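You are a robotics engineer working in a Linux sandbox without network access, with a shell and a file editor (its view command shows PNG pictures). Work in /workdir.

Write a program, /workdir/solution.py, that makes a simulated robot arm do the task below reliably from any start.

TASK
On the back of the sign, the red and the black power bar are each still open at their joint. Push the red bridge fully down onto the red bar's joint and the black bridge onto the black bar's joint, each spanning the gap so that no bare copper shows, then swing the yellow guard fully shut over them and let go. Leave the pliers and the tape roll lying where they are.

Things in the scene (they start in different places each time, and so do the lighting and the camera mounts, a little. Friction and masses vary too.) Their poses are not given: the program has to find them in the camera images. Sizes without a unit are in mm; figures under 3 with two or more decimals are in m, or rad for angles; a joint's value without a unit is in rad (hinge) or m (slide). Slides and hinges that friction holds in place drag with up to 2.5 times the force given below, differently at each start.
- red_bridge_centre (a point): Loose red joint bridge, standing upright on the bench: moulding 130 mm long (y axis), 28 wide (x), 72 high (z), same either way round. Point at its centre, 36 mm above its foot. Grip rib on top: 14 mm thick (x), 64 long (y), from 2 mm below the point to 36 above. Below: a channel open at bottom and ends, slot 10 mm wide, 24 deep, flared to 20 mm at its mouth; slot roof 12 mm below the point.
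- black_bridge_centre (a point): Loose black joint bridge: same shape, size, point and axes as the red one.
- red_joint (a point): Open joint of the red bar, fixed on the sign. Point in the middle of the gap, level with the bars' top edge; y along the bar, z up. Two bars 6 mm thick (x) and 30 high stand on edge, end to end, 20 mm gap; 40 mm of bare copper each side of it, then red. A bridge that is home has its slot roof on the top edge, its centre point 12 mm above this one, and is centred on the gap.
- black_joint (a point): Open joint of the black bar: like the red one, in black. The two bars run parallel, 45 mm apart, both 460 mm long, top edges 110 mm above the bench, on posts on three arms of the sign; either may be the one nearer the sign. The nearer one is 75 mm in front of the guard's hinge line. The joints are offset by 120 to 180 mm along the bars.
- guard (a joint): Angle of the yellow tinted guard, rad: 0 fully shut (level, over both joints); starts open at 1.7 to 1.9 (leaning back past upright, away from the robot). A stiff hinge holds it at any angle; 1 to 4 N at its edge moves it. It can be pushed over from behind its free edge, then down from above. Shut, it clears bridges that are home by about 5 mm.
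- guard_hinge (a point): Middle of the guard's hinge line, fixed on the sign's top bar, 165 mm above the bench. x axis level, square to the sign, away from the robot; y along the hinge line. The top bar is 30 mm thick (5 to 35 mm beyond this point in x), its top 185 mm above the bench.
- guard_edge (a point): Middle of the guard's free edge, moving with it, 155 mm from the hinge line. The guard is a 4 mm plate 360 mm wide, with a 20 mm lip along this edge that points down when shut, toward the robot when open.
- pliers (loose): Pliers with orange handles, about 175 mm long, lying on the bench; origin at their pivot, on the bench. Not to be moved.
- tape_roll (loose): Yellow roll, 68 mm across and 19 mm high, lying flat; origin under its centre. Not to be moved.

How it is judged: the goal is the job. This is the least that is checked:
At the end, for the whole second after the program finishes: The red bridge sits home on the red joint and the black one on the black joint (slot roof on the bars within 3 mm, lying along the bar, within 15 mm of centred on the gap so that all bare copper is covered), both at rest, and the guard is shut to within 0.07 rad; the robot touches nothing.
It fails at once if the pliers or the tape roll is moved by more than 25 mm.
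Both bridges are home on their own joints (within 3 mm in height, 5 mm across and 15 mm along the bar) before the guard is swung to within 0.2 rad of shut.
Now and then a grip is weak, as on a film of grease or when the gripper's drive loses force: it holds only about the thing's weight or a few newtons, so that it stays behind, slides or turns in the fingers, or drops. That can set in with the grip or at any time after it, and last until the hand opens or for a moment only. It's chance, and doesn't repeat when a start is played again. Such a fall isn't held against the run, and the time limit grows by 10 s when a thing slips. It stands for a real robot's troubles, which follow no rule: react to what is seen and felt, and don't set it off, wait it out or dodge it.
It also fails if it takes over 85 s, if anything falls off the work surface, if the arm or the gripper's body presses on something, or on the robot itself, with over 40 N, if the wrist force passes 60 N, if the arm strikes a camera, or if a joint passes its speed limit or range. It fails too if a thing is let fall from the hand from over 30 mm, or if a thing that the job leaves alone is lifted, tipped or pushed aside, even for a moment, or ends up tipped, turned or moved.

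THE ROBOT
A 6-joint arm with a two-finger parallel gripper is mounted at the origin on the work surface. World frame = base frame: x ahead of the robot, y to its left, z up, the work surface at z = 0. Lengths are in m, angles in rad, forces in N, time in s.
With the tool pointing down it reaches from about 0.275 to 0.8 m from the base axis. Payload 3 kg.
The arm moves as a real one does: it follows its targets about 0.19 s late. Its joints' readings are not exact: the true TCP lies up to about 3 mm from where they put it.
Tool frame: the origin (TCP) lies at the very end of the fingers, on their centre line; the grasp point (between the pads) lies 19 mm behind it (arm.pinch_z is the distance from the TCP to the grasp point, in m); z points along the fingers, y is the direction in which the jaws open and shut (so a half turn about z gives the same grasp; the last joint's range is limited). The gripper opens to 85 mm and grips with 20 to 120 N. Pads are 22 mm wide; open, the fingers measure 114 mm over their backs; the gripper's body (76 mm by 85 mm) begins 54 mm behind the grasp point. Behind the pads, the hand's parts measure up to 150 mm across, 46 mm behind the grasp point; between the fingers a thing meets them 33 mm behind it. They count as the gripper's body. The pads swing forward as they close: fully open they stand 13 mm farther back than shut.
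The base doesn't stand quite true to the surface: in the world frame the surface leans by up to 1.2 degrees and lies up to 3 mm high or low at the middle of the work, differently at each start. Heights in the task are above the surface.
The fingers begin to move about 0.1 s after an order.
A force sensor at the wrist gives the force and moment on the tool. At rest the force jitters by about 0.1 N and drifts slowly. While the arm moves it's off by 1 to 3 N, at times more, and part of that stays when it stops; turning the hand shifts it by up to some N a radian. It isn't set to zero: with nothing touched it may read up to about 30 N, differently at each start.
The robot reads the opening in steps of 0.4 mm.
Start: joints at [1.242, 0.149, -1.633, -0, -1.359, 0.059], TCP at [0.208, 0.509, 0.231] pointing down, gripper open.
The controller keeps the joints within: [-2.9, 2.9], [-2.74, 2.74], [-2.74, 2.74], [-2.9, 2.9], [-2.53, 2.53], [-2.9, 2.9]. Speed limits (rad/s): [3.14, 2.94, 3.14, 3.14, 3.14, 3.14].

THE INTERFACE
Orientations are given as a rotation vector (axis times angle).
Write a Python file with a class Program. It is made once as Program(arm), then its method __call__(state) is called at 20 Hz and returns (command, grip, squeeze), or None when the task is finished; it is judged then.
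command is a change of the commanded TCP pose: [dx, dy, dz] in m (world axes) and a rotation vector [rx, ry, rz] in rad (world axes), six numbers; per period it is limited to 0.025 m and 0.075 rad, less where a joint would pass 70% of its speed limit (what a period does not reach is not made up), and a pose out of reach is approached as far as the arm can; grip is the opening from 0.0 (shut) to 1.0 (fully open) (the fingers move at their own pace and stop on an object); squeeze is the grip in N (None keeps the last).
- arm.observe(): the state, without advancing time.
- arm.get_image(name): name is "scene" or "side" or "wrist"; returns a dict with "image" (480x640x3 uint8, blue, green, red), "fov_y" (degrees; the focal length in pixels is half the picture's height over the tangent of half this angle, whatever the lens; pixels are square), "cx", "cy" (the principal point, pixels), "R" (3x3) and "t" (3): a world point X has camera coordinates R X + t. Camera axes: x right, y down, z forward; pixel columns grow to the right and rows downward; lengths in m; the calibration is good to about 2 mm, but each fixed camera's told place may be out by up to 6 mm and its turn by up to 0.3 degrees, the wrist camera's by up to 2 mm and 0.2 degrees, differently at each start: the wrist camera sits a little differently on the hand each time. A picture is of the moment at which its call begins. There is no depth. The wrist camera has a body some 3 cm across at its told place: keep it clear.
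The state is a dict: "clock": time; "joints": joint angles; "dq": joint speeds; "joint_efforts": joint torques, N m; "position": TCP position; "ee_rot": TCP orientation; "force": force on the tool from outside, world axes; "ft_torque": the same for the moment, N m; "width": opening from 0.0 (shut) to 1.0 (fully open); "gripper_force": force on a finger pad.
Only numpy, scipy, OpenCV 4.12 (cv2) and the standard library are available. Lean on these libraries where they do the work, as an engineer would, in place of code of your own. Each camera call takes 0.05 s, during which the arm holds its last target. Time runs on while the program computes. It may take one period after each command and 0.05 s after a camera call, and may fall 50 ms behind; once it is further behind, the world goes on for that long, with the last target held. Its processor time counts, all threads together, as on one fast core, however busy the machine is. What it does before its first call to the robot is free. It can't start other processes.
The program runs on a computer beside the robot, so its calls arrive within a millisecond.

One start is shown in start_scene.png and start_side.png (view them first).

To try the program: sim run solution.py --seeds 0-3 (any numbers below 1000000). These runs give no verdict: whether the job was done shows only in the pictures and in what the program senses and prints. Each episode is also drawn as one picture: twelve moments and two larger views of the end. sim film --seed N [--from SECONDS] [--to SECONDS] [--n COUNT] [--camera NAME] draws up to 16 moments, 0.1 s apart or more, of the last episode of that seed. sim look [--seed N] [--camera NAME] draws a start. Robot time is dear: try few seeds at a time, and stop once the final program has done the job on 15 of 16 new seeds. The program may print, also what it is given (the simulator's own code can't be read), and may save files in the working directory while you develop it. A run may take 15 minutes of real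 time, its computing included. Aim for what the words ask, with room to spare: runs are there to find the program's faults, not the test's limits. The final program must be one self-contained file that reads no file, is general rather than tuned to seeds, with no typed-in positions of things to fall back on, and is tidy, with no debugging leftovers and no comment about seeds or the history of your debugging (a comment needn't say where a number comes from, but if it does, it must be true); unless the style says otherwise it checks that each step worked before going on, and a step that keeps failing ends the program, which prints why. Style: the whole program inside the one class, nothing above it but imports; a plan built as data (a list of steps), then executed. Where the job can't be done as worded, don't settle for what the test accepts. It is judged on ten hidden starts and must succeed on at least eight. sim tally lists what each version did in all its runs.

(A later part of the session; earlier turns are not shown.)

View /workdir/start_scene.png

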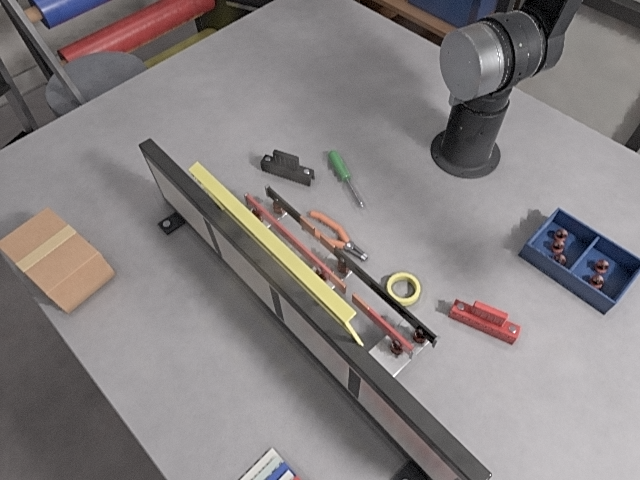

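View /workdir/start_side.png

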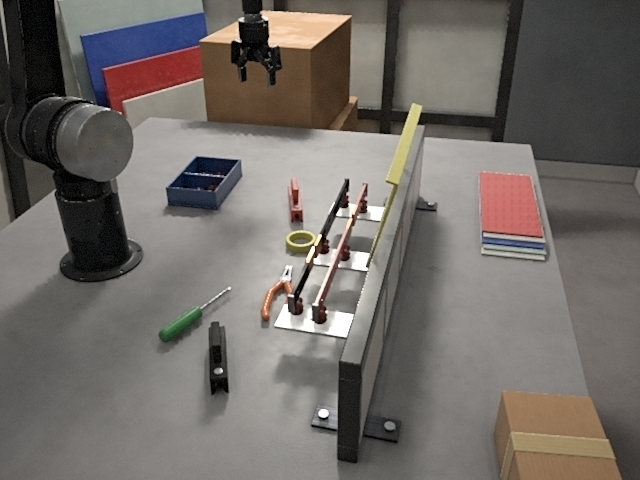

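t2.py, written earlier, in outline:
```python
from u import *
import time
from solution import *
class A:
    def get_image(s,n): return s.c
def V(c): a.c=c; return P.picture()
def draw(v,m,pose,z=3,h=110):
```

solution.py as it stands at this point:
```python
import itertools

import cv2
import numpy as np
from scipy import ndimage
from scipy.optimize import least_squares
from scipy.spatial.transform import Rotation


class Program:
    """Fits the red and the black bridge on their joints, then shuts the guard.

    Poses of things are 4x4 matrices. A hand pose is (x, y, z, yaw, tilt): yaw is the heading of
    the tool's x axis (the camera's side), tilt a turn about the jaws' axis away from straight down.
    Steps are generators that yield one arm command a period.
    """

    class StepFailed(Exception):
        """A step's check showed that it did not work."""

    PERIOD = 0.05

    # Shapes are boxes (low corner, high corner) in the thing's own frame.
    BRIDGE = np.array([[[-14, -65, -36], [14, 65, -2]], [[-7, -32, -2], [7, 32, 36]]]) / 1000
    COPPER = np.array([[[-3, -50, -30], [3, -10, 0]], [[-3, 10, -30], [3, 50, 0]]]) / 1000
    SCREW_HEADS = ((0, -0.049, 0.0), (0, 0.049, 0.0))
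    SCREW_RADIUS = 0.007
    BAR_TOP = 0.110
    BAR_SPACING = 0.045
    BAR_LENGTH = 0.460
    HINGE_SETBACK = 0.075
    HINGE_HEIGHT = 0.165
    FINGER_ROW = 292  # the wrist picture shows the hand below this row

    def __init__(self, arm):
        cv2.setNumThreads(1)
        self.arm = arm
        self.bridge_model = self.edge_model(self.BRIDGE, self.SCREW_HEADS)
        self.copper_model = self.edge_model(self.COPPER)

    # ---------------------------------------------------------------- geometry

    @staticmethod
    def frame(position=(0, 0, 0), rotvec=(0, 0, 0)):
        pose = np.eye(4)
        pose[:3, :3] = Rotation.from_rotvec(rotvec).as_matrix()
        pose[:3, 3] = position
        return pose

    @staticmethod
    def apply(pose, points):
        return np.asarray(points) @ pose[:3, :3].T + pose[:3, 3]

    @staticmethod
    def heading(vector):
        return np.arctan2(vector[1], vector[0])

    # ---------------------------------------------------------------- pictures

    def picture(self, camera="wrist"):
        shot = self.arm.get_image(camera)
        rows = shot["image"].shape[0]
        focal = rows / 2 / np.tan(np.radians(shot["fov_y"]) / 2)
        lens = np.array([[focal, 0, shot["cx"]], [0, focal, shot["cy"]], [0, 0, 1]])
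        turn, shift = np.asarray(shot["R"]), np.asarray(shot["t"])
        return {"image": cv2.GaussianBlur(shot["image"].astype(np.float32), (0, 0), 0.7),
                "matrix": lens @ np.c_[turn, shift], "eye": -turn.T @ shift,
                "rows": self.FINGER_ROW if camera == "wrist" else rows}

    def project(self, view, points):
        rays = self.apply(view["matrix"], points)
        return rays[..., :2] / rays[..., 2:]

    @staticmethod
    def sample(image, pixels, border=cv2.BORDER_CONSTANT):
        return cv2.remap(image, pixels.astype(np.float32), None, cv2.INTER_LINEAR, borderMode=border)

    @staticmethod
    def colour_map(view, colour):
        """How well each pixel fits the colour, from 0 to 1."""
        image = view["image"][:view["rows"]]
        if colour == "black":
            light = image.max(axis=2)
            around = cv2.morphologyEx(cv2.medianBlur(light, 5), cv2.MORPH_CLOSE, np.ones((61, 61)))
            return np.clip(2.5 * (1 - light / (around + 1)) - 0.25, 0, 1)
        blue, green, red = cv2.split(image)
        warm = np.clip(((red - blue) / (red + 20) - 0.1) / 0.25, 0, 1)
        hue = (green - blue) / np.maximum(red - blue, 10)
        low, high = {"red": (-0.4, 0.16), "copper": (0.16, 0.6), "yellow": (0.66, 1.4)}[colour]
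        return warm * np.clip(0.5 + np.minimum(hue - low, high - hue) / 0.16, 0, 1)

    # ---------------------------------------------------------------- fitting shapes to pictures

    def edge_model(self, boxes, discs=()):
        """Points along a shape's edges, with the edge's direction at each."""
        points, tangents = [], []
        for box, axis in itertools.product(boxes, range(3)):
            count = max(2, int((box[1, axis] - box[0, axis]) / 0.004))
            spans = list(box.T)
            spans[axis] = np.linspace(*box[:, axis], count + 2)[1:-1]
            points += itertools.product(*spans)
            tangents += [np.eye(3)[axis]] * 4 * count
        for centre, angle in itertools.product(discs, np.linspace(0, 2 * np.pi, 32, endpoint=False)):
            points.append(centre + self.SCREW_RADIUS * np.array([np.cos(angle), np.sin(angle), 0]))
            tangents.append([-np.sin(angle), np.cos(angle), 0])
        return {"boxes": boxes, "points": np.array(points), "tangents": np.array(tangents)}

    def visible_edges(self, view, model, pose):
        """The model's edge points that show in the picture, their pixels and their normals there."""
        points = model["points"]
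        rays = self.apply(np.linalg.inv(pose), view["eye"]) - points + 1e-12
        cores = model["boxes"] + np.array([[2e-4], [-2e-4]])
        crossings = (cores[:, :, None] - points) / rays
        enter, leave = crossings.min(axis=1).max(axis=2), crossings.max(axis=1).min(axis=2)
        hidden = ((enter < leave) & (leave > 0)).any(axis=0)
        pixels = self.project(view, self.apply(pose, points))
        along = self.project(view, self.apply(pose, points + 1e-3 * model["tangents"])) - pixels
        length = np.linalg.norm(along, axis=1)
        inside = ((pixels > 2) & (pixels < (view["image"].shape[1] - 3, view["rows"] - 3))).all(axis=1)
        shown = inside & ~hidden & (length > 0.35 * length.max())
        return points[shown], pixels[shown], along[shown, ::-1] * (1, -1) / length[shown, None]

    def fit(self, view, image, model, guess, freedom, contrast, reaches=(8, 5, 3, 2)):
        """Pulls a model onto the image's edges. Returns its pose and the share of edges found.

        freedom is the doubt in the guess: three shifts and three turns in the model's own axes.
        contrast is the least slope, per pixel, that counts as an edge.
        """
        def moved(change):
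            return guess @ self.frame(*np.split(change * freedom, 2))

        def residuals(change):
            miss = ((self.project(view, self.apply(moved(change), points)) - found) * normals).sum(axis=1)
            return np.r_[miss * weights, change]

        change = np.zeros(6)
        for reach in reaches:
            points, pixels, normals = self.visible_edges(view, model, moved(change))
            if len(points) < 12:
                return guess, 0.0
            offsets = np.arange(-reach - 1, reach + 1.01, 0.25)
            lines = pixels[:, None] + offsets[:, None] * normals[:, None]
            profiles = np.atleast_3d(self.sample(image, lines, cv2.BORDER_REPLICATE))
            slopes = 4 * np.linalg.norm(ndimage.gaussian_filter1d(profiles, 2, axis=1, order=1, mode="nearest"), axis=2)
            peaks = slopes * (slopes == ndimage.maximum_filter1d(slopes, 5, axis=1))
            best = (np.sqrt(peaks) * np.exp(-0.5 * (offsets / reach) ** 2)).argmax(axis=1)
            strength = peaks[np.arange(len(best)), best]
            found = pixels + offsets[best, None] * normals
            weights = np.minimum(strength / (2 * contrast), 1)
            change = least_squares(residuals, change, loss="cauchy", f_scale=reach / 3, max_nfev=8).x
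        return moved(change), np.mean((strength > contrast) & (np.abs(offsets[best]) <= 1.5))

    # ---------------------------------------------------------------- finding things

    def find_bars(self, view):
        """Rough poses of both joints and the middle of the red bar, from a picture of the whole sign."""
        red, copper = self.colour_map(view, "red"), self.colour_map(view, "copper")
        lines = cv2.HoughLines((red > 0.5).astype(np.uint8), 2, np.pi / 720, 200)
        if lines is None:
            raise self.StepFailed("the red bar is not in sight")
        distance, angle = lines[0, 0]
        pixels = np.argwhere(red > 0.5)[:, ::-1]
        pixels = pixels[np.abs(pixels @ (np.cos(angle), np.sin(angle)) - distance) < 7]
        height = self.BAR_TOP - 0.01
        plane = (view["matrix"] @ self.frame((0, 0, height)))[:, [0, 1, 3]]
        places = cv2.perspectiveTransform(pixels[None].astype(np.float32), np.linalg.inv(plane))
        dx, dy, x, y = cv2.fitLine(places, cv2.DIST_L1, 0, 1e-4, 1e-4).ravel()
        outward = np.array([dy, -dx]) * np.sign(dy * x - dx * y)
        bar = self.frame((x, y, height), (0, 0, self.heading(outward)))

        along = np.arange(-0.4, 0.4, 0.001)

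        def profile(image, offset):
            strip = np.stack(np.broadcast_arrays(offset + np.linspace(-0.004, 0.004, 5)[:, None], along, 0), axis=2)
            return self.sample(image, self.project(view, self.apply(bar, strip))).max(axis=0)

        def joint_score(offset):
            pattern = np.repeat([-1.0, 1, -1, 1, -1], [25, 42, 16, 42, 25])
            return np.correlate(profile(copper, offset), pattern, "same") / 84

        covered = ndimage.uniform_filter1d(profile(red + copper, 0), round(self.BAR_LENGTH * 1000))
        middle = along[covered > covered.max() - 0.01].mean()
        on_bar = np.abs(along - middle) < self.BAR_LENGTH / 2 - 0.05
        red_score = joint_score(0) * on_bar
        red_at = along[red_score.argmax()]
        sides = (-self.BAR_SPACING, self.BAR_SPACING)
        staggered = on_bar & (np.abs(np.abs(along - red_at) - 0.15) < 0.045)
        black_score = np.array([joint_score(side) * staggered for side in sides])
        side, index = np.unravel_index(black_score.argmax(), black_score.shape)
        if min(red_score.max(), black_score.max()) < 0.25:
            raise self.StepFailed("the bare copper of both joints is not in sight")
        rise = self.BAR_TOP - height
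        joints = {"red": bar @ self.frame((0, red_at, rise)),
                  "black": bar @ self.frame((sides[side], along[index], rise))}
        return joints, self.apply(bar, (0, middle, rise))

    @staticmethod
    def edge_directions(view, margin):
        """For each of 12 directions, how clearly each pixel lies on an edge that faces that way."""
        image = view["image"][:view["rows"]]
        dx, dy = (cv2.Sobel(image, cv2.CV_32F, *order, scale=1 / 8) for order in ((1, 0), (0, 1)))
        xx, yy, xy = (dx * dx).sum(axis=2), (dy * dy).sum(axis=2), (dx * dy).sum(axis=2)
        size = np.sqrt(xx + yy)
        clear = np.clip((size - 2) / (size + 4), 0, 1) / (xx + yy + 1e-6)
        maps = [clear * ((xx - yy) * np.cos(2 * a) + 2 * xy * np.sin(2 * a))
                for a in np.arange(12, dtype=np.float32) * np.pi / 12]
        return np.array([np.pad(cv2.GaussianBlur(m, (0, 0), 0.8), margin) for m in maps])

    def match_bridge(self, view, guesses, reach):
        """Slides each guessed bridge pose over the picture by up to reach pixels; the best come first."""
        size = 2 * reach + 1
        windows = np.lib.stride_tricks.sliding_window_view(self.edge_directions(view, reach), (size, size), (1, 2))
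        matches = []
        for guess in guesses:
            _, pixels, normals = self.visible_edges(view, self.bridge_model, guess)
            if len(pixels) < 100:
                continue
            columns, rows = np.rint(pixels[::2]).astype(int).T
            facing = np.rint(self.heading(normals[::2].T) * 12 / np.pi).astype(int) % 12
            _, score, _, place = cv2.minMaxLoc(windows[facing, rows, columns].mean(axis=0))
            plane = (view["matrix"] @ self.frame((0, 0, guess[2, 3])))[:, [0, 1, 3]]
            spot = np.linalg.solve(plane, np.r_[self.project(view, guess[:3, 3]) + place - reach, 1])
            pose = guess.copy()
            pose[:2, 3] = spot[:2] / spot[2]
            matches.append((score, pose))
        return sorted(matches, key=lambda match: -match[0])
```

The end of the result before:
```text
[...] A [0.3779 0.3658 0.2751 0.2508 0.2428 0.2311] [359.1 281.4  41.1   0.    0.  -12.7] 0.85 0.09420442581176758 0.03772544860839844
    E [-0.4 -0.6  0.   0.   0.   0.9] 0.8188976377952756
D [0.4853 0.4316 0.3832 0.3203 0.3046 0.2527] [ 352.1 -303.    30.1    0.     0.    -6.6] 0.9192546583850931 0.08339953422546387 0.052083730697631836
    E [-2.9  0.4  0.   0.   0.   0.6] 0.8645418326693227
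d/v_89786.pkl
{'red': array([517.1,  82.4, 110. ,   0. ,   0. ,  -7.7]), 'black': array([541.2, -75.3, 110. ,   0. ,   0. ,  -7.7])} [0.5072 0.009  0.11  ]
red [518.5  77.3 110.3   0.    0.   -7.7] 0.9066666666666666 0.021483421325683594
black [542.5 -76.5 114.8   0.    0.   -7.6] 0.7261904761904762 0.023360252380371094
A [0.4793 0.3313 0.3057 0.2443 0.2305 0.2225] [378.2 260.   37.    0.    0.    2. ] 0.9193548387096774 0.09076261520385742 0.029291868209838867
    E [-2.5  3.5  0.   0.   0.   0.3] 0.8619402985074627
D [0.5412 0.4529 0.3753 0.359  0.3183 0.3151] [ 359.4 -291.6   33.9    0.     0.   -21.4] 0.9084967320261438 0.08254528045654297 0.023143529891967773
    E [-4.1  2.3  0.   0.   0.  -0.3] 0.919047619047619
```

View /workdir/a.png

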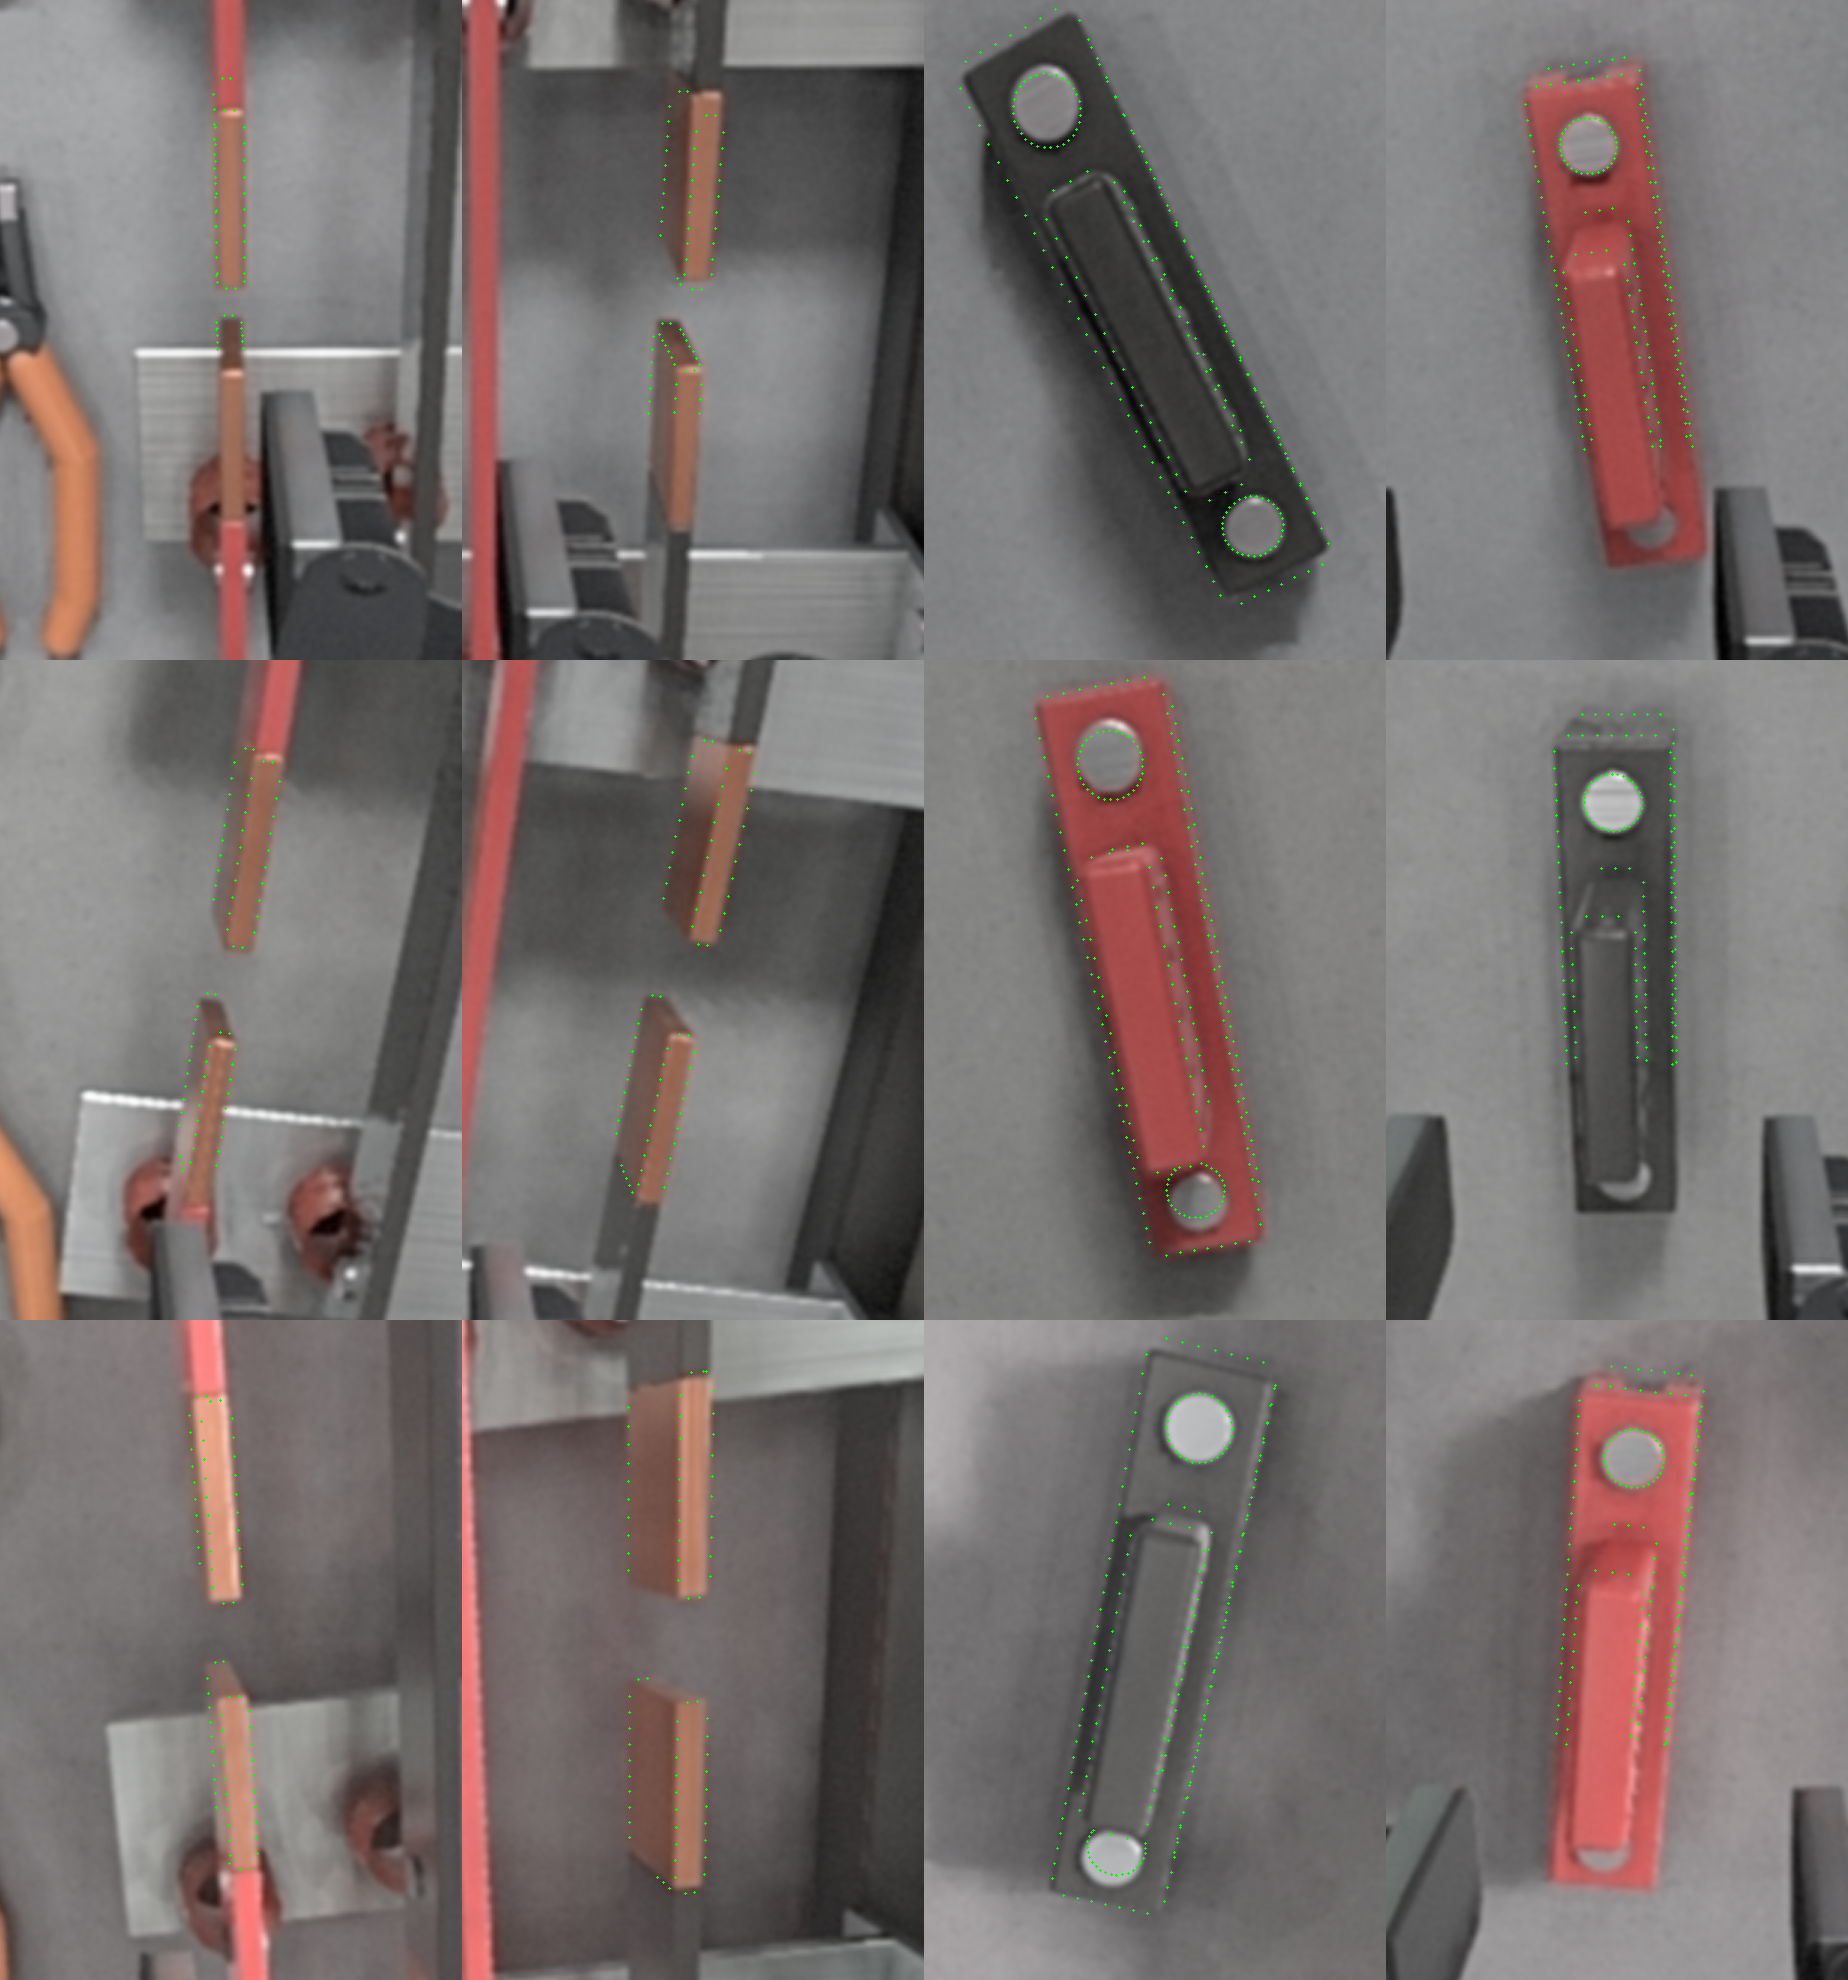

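```bash
cd /workdir; cat > t3.py <<'E'
from t2 import *
def sub(m,k): return dict(boxes=m['boxes'],points=m['points'][k],tangents=m['tangents'][k])
for f in sorted(glob.glob('d/v_*')):
    D=pickle.load(open(f,'rb')); print(f)
    for k,y in(('A',.28),('D',-.29)):
        v=V(D[k]); v['rows']=345 if k=='D' else 292
        m=P.bridge_model=P.edge_model(np.array([[[-14, -65, -36], [14, 65, -2]], [[-6.5, -31, -2], [6.5, 31, 35.5]]]) / 1000,((0,-.051,0),(0,.051,0)))
        ms=P.match_bridge(v,[P.frame((.37,y,.036),(0,0,a)) for a in np.radians(np.arange(-90,90,4))],50)
        fr=np.array([.01,.01,.01,0,0,.1]);n=len(m['points']);i=np.arange(n)
        p,s=P.fit(v,v['image'],m,ms[0][1],fr,4); print(k,round(ms[0][0],2),pp(p),round(s,2))
        nb=len(P.edge_model(P.BRIDGE[:1])['points'])
        for nm,kk in(('body',i<nb),('rib',(i>=nb)&(i<n-64)),('screw',i>=n-64)):
            q,s=P.fit(v,v['image'],sub(m,kk),p,fr*3,4,(4,3,2,2)); print('   ',nm,pp(q)-pp(p),round(s,2))
E
python3 t3.py
```

```text
d/v_10690.pkl
A 0.46 [377.9 315.4  33.2   0.    0.   26.7] 0.97
    body [ 0.  -0.2 -2.6  0.   0.   0.1] 0.99
    rib [-0.6 -0.5  5.4  0.   0.  -0.9] 0.98
    screw [0.  0.1 0.9 0.  0.  0. ] 1.0
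D 0.42 [ 374.9 -301.3   26.7    0.     0.     8.2] 0.96
    body [ 0.1 -2.2 -3.8  0.   0.   0. ] 0.96
    rib [-0.1 -0.7 -1.4  0.   0.  -0.2] 1.0
    screw [ 0.1  0.7  3.2  0.   0.  -0.3] 1.0
d/v_20971.pkl
A 0.55 [364.6 291.2  37.3   0.    0.   10.1] 0.87
    body [-0.3  0.  -3.4  0.   0.   0. ] 0.79
    rib [ 0.4  1.1  4.6  0.   0.  -0.4] 0.96
    screw [ 0.2  0.   1.   0.   0.  -0.1] 1.0
D 0.4 [ 362.4 -310.4   27.9    0.     0.     0.2] 0.95
    body [-0.5 -2.  -5.3  0.   0.   0.1] 0.97
    rib [ 0.3  1.8  5.4  0.   0.  -0.4] 0.92
    screw [0.  0.5 1.3 0.  0.  0. ] 1.0
d/v_77226.pkl
A 0.47 [358.4 279.5  38.    0.    0.  -12.9] 0.94
    body [-0.2 -0.2 -2.3  0.   0.  -0.1] 0.95
    rib [ 2.   3.  21.2  0.   0.   0.2] 0.91
    screw [-0.2  0.1  0.6  0.   0.   0. ] 1.0
D 0.56 [ 353.1 -303.5   37.4    0.     0.    -5.9] 0.91
    body [-0.2 -1.3 -2.7  0.   0.   0. ] 0.97
    rib [ 0.6 -3.2 -7.4  0.   0.  -0.5] 0.81
    screw [-0.2  0.4  1.3  0.   0.  -0.2] 1.0
d/v_89786.pkl
A 0.47 [378.3 258.9  38.8   0.    0.    2.1] 0.97
    body [-0.1 -0.4 -2.4  0.   0.  -0.1] 0.96
    rib [ 0.5  0.   0.3  0.   0.  -1.4] 0.95
    screw [-0.1  0.5  4.   0.   0.  -0.1] 1.0
D 0.58 [ 358.4 -293.    34.3    0.     0.   -21.8] 0.97
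    body [-0.1  0.  -1.9  0.   0.  -0.1] 0.97
    rib [ 1.1  0.6  3.1  0.   0.  -0.3] 0.98
    screw [ 0.   0.1  1.2  0.   0.  -0.1] 1.0
```

```bash
cd /workdir; python3 - <<'E'
s=open('solution.py').read()
s=s.replace("[[-7, -32, -2], [7, 32, 36]]]) / 1000","[[-6.5, -31, -2], [6.5, 31, 35.5]]]) / 1000")
s=s.replace("((0, -0.049, 0.0), (0, 0.049, 0.0))","((0, -0.051, 0), (0, 0.051, 0))")
a=s.index("    def __init__"); b=s.index("    # ---------------------------------------------------------------- geometry")
s=s[:a].rstrip()+'''
    CENTRE_HEIGHT = 0.036
    HOME_RISE = 0.012
    GRIP_RISE = 0.005
    GUARD_LENGTH = 0.155
    FULL_OPENING = 0.085
    SQUEEZE = 80
    SURVEY = (0.43, 0.0, 0.39, 0.0, 0.0)
    TRIES = 4

    def __init__(self, arm):
        cv2.setNumThreads(1)
        self.arm = arm
        self.bridge_model = self.edge_model(self.BRIDGE, self.SCREW_HEADS)
        self.copper_model = self.edge_model(self.COPPER)
        self.state = arm.observe()
        self.target = np.r_[self.state["position"], self.heading(self.tool()[:3, 0]), 0]
        self.opening = self.FULL_OPENING
        self.camera_offset = self.apply(np.linalg.inv(self.tool()), self.picture()["eye"])
        self.colours, self.joints, self.bridges = {}, {}, {}
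        self.run = self.execute(self.make_plan())

    def __call__(self, state):
        self.state = state
        command = next(self.run, None)
        if command is None:
            return None
        return command, self.opening / self.FULL_OPENING, self.SQUEEZE

    # ---------------------------------------------------------------- plan

    def make_plan(self):
        plan = [dict(name="survey", action=self.survey, args=(), resume=0)]
        for bar in ("inner", "outer"):
            plan.append(dict(name=f"measure the {bar} joint", action=self.measure_joint, args=(bar,), resume=len(plan)))
            start = len(plan)
            for verb, action in (("locate", self.locate), ("pick up", self.pick), ("carry", self.carry), ("push home", self.push_home), ("inspect", self.inspect)):
                plan.append(dict(name=f"{verb} the {bar} bar's bridge", action=action, args=(bar,), resume=start))
        plan.append(dict(name="shut the guard", action=self.shut_guard, args=(), resume=len(plan)))
        return plan

    def execute(self, plan):
        failures = [0] * len(plan)
        index = 0
        while index < len(plan):
            step = plan[index]
            try:
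                yield from step["action"](*step["args"])
                index += 1
            except self.StepFailed as reason:
                failures[index] += 1
                print(f"{self.state['clock']:.1f} s: could not {step['name']}: {reason}")
                return

    def survey(self):
        yield from self.move(self.SURVEY)
        view = self.picture()
        self.joints, self.middle = self.find_bars(view)
        outward = self.joints["red"][:3, 0]
        order = sorted(self.joints, key=lambda colour: self.joints[colour][:3, 3] @ outward)
        self.colours = dict(zip(("outer", "inner"), order))
        for colour in order:
            self.bridges[colour] = self.find_bridge(view, colour)

    def find_bridge(self, view, colour):
        paint = self.colour_map(view, colour)
        blobs = cv2.GaussianBlur(cv2.morphologyEx(paint, cv2.MORPH_OPEN, np.ones((7, 7))), (0, 0), 12)
        peaks = np.argwhere((blobs == ndimage.maximum_filter(blobs, 41)) & (blobs > 0.06))
        guesses = []
        for row, column in sorted(peaks, key=lambda peak: -blobs[tuple(peak)]):
            place = self.on_level(view, (column, row), self.CENTRE_HEIGHT)
            if self.apply(np.linalg.inv(self.joints[self.colours["outer"]]), place)[0] < -0.02 and len(guesses) < 100:
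                guesses += [self.frame(place, (0, 0, yaw)) for yaw in np.radians(np.arange(-90, 90, 5))]
        matches = self.match_bridge(view, guesses, 30)
        if not matches or matches[0][0] < 0.2:
            raise self.StepFailed(f"the {colour} bridge is not in sight")
        return self.fit(view, view["image"], self.bridge_model, matches[0][1], np.array([.01, .01, 0, 0, 0, .1]), 4, (3, 2))[0]

    def on_level(self, view, pixel, height):
        plane = (view["matrix"] @ self.frame((0, 0, height)))[:, [0, 1, 3]]
        x, y, scale = np.linalg.solve(plane, np.r_[pixel, 1])
        return np.array([x / scale, y / scale, height])

    def measure_joint(self, bar):
        colour = self.colours[bar]
        joint = self.joints[colour]
        self.opening = 0.03
        yield from self.move(self.viewpoint(self.apply(joint, (0, 0.009, 0.225)), self.heading(joint[:3, 1])))
        view = self.picture()
        pose, support = self.fit(view, self.colour_map(view, "copper"), self.copper_model, joint,
                                 np.array([.01, .01, .01, 0, 0, .005]), 0.08, (14, 12, 8, 4, 2))
        if support < 0.6:
            raise self.StepFailed("its copper does not show clearly")
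        self.joints[colour] = pose

    def grip_yaw(self, place, direction):
        yaws = self.heading(direction) + np.pi * np.arange(-2, 3)
        yaws = yaws[np.abs(self.heading(place) + 0.08 - yaws) < 2.75]
        return yaws[np.abs(yaws - self.heading(self.joints["red"][:3, 1])).argmin()]

    def locate(self, bar):
        colour = self.colours[bar]
        bridge = self.bridges[colour]
        yaw = self.grip_yaw(bridge[:3, 3], bridge[:3, 1])
        self.opening = 0.04
        yield from self.move(self.viewpoint(bridge[:3, 3] + (0.03 * np.cos(yaw), 0.03 * np.sin(yaw), 0.24), yaw))
        view = self.picture()
        matches = self.match_bridge(view, [bridge @ self.frame((0,0,z), (0, 0, a)) for a in (-.05, 0, .05) for z in (-.007,0,.007)], 30)
        pose, support = self.fit(view, view["image"], self.bridge_model, matches[0][1], np.array([.01, .01, .01, 0, 0, .1]), 4, (5, 3, 2))
        if support < 0.6:
            raise self.StepFailed("it does not show clearly")
        self.bridges[colour] = pose

    def in_hand(self, guess):
        view = self.picture()
        tool = self.tool()
        pose, support = self.fit(view, view["image"], self.bridge_model, tool @ guess, np.array([.004, .004, .004, .05, 0, .01]), 4, (12, 8, 5, 3, 2))
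        return np.linalg.inv(tool) @ pose

    def pick(self, bar):
        bridge = self.bridges[self.colours[bar]]
        grip = np.r_[self.apply(bridge, (0, 0, self.GRIP_RISE)), self.grip_yaw(bridge[:3, 3], bridge[:3, 1]), 0]
        yield from self.move(self.raised(grip, 0.07), grip, speed=0.2)
        self.opening = 0
        yield from self.wait(0.6)
        self.held = self.in_hand(np.linalg.inv(self.tool()) @ bridge)
        yield from self.move(self.raised(grip, 0.015))
        self.held = self.in_hand(self.held)

    def carry(self, bar):
        joint = self.joints[self.colours[bar]]
        yaw = self.heading(joint[:3, 1])
        rise = self.CENTRE_HEIGHT + self.GRIP_RISE + 0.018
        along = self.apply(np.linalg.inv(joint), self.target[:3])[1]
        entry = np.r_[self.apply(joint, (0, along * 0.8, rise)), yaw, 0]
        yield from self.move(self.raised(self.target, entry[2] + 0.01 - self.target[2]), entry, np.r_[self.apply(joint, (0, 0, rise)), yaw, 0], speed=0.25)
        self.held = self.in_hand(self.held)

    def push_home(self, bar):
        joint = self.joints[self.colours[bar]]
        centre = (self.tool() @ self.held)[:3, 3]
        shift = self.apply(joint, (0, 0, self.HOME_RISE)) - centre
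        home = self.target + np.r_[shift, 0, 0]
        yield from self.move(self.raised(home, 0.03))
        yield from self.press(home[2], 25)
        self.opening = 0.03
        yield from self.wait(0.4)
        yield from self.move(self.raised(self.target, 0.042))
        self.opening = 0
        yield from self.wait(0.4)
        yield from self.press(joint[2, 3] + 0.048, 15)

    def press(self, floor, force):
        tare = self.state["force"].copy()
        for _ in range(120):
            felt = self.state["force"] - tare
            if felt[2] > force * 0.9 or self.state["position"][2] < floor - 0.012:
                return
            speed = np.clip(3 * (self.target[2] - floor - 0.002), 0.008, 0.04) * min(1, 1.2 - felt[2] / force)
            yield self.step_to(self.raised(self.target, -speed * self.PERIOD))

    def inspect(self, bar):
        joint = self.joints[self.colours[bar]]
        spot = self.viewpoint(self.apply(joint, (0, 0.025, 0.235)), self.heading(joint[:3, 1]))
        yield from self.move(self.raised(self.target, 0.03), spot)
        view = self.picture()
        pose, support = self.fit(view, view["image"], self.bridge_model, joint @ self.frame((0, 0, self.HOME_RISE)), np.array([.01, .01, .01, 0, 0, .1]), 4)

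    def hinge(self):
        inner = self.joints[self.colours["inner"]]
        along = self.apply(np.linalg.inv(inner), self.middle)[1]
        return inner @ self.frame((self.HINGE_SETBACK, along, self.HINGE_HEIGHT - self.BAR_TOP))

    def shut_guard(self):
        hinge = self.hinge()
        yaw = self.heading(hinge[:3, 0])

        def at(x, z):
            return np.r_[self.apply(hinge, (x, 0, z)), yaw, 0]

        radius = 0.138
        arc = [at(0.013 - radius * np.cos(a), radius * np.sin(a) + 0.002) for a in np.linspace(1.95, 0.12, 30)]
        clear = self.GUARD_LENGTH + 0.04
        self.opening = 0
        yield from self.move(at(-0.1, clear), at(0.095, clear), at(0.095, 0.128))
        yield from self.move(*arc, speed=0.1)
        yield from self.press(hinge[2, 3] + 0.002, 15)
        yield from self.move(at(-0.13, 0.1))
        self.picture(); self.picture("side"); self.picture("scene")

    # ---------------------------------------------------------------- motion

    def tool(self):
        return self.frame(self.state["position"], self.state["ee_rot"])

    @staticmethod
    def attitude(yaw, tilt):
        return Rotation.from_euler("ZYX", (yaw, tilt, np.pi))

    @staticmethod
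    def raised(hand, height):
        return hand + np.array([0, 0, height, 0, 0])

    def viewpoint(self, eye, yaw):
        """The hand pose, pointing down, that puts the wrist camera at eye."""
        return np.r_[eye - self.attitude(yaw, 0).apply(self.camera_offset), yaw, 0]

    def step_to(self, hand):
        turn = self.attitude(*hand[3:]) * self.attitude(*self.target[3:]).inv()
        command = np.r_[hand[:3] - self.target[:3], turn.as_rotvec()]
        self.target = hand
        return command

    def wait(self, seconds):
        for _ in range(round(seconds / self.PERIOD)):
            yield np.zeros(6)

    def move(self, *waypoints, speed=0.35):
        path = np.array([self.target, *waypoints])
        legs = np.diff(path, axis=0)
        durations = np.maximum(np.linalg.norm(legs[:, :3], axis=1) / speed, np.linalg.norm(legs[:, 3:], axis=1) / 1.3)
        times = np.r_[0, np.cumsum(durations + 1e-6)]
        ticks = np.arange(-2 * self.PERIOD, times[-1] + 3 * self.PERIOD, self.PERIOD)
        samples = np.column_stack([np.interp(ticks, times, column) for column in path.T])
        for hand in ndimage.uniform_filter1d(samples, 5, axis=0, mode="nearest")[1:]:
            yield self.step_to(hand)
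        for _ in range(20):
            yield np.zeros(6)
            if np.abs(self.state["dq"]).max() < 0.012:
                break

'''+s[b:]
open('solution.py','w').write(s)
E
cat > dev.py <<'E'

import pickle
np.set_printoptions(precision=3,suppress=True,linewidth=200)
def pp(p): return np.r_[p[:3,3]*1e3,np.degrees(Rotation.from_matrix(p[:3,:3]).as_euler('xyz'))].round(1)
Base=Program
class Program(Base):
    def __init__(s,arm):
        s.log=dict(pics=[],fits=[],st=[]); s.id=int(arm.get_image('scene')['image'].sum())%100000; print('id',s.id)
        class W:
            pinch_z=arm.pinch_z
            def observe(w): return arm.observe()
            def get_image(w,n):
                c=arm.get_image(n); c['name']=n; c['st']=s.state; s.log['pics'].append(c); return c
        s.cur='init'; s.t0=0
        super().__init__(W())
    def make_plan(s):
        plan=super().make_plan()
        def wrap(f,n):
            def g(*a):
                s.cur=n; s.t0=s.state['clock']
                if VERB: print('%.1f'%s.state['clock'],n)
                yield from f(*a)
            return g
        for p in plan: p['action']=wrap(p['action'],p['name'])
        return plan
    def fit(s,view,image,model,guess,*a,**k):
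        p,sup=super().fit(view,image,model,guess,*a,**k)
        s.log['fits'].append((len(s.log['pics'])-1,s.cur,model is s.copper_model,guess,p,sup))
        if VERB: print('    fit',pp(p),'d',pp(np.linalg.inv(guess)@p),'%.2f'%sup,'w %.1f'%(s.state['width']*85))
        return p,sup
    def press(s,floor,*a,**k):
        r=yield from super().press(floor,*a,**k)
        print('    press %.1f: %+.1f mm'%(s.state['clock'],(s.state['position'][2]-floor)*1e3),r); return r
    def __call__(s,st):
        r=super().__call__(st); s.log['st'].append((s.cur,st,s.target.copy()))
        if r is not None: r=hook(s,st,r)
        if r is None or st['clock']>84.5 and not hasattr(s,'dumped'): s.dumped=1; pickle.dump(s.log,open('d/r_%d.pkl'%s.id,'wb'))
        return r
VERB=1
def hook(s,st,r): return r
E
cat solution.py dev.py > run.py; sim run run.py --seeds 0-1
```

```text
seed 0: ran (42.98 s, 0.18 s of it while the program computed)
  peaks (forces smoothed over 0.04 s; joint_speed as a share of its limit): {'wrist_N': 27.38, 'joint_speed': 0.49}
  printed:
    id 89786
    0.1 survey
        fit [374.5 266.2  36.    0.    0.    2.4] d [-0.1 -0.4  0.   0.   0.  -2.6] 0.92 w 85.1
        fit [ 354.9 -289.4   36.     0.     0.   -21.9] d [-0.3 -0.6  0.   0.   0.  -1.9] 0.78 w 85.1
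    2.5 measure the inner joint
        fit [542.9 -77.7 120.9   0.    0.   -7.7] d [ 2.9 -1.8 10.9  0.   0.  -0.2] 0.97 w 30.0
    4.5 locate the inner bar's bridge
        fit [ 358.  -293.    34.5    0.     0.   -21.9] d [-0.1 -1.  -1.5  0.   0.   0. ] 0.98 w 40.2
    5.9 pick up the inner bar's bridge
        fit [ 358.6 -294.6   36.2   -5.4    0.   -21.3] d [ 1.1 -1.2  1.8 -5.4  0.   0.6] 0.91 w 12.9
        fit [ 357.6 -293.8   49.9   -5.4    0.2  -21.4] d [ 0.   0.   0.4  0.   0.  -0.1] 0.95 w 12.9
    8.6 carry the inner bar's bridge
        fit [544.1 -80.  176.8  -3.7   0.   -7. ] d [ 0.2 -0.1 -1.1  1.7 -0.   0.2] 0.93 w 12.9
    11.2 push home the inner bar's bridge
        press 14.8: -7.2 mm None
        press 17.7: -8.3 mm None
    17.7 inspect the inner bar's bridge
        fit [543.3 -75.4 123.8   0.    0.   -7.6] d [ 0.1  2.3 -9.1  0.   0.   0.1] 0.99 w 0.0
    18.6 measure the outer joint
        fit [517.4  78.2 113.    0.    0.   -7.3] d [ 2.5 -4.5  3.   0.   0.   0.1] 0.91 w 30.0
    19.7 locate the outer bar's bridge
        fit [378.7 259.6  39.3   0.    0.    2. ] d [ 0.2  0.6  3.3  0.   0.  -0.4] 0.98 w 40.2
    21.1 pick up the outer bar's bridge
        fit [379.5 257.7  36.7   1.2  -0.    2.1] d [ 0.8 -1.9 -2.6  1.2 -0.   0.1] 0.95 w 12.9
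        fit [378.7 257.4  57.3  -7.8   0.1   2.3] d [ 0.2  0.7  7.3 -8.9  0.   0.2] 0.96 w 12.9
    23.7 carry the outer bar's bridge
        fit [518.8  77.  170.8  -7.6   0.2  -6.1] d [ 0.7 -0.1 -1.1  0.2 -0.   0.9] 0.94 w 12.9
    26.1 push home the outer bar's bridge
        press 28.4: +3.1 mm None
        press 31.0: +1.2 mm None
    31.0 inspect the outer bar's bridge
        fit [517.6  78.8 125.    0.    0.   -7.2] d [ 0.1  0.6 -0.   0.   0.   0.1] 0.97 w 0.0
    31.9 shut the guard
        press 40.5: -7.5 mm None
seed 1: ran (7.49 s, 0.19 s of it while the program computed)
  peaks (forces smoothed over 0.04 s; joint_speed as a share of its limit): {'wrist_N': 1.64, 'joint_speed': 0.46}
  printed:
    id 77226
    0.1 survey
        fit [ 350.2 -300.    36.     0.     0.    -6. ] d [-0.9  0.4  0.   0.   0.  -1. ] 0.88 w 85.1
        fit [474.1 147.3  36.    0.    0.    6.4] d [ 0.4 -1.3  0.   0.   0.   1.4] 0.57 w 85.1
    2.5 measure the inner joint
        fit [553.6 -45.  112.4   0.    0.    6.2] d [ 1.1 -3.   2.4  0.   0.  -0.3] 0.96 w 30.0
    4.7 locate the inner bar's bridge
        fit [482.2 129.8  47.4   0.    0.    6.4] d [ 0.7 -0.8  4.4  0.   0.  -0. ] 0.34 w 40.2
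    6.1 s: could not locate the inner bar's bridge: it does not show clearly
seed 0 drawn, picture: /workdir/pics/film_8_0.png
seed 1 drawn, picture: /workdir/pics/film_8_1.png
2 run
```

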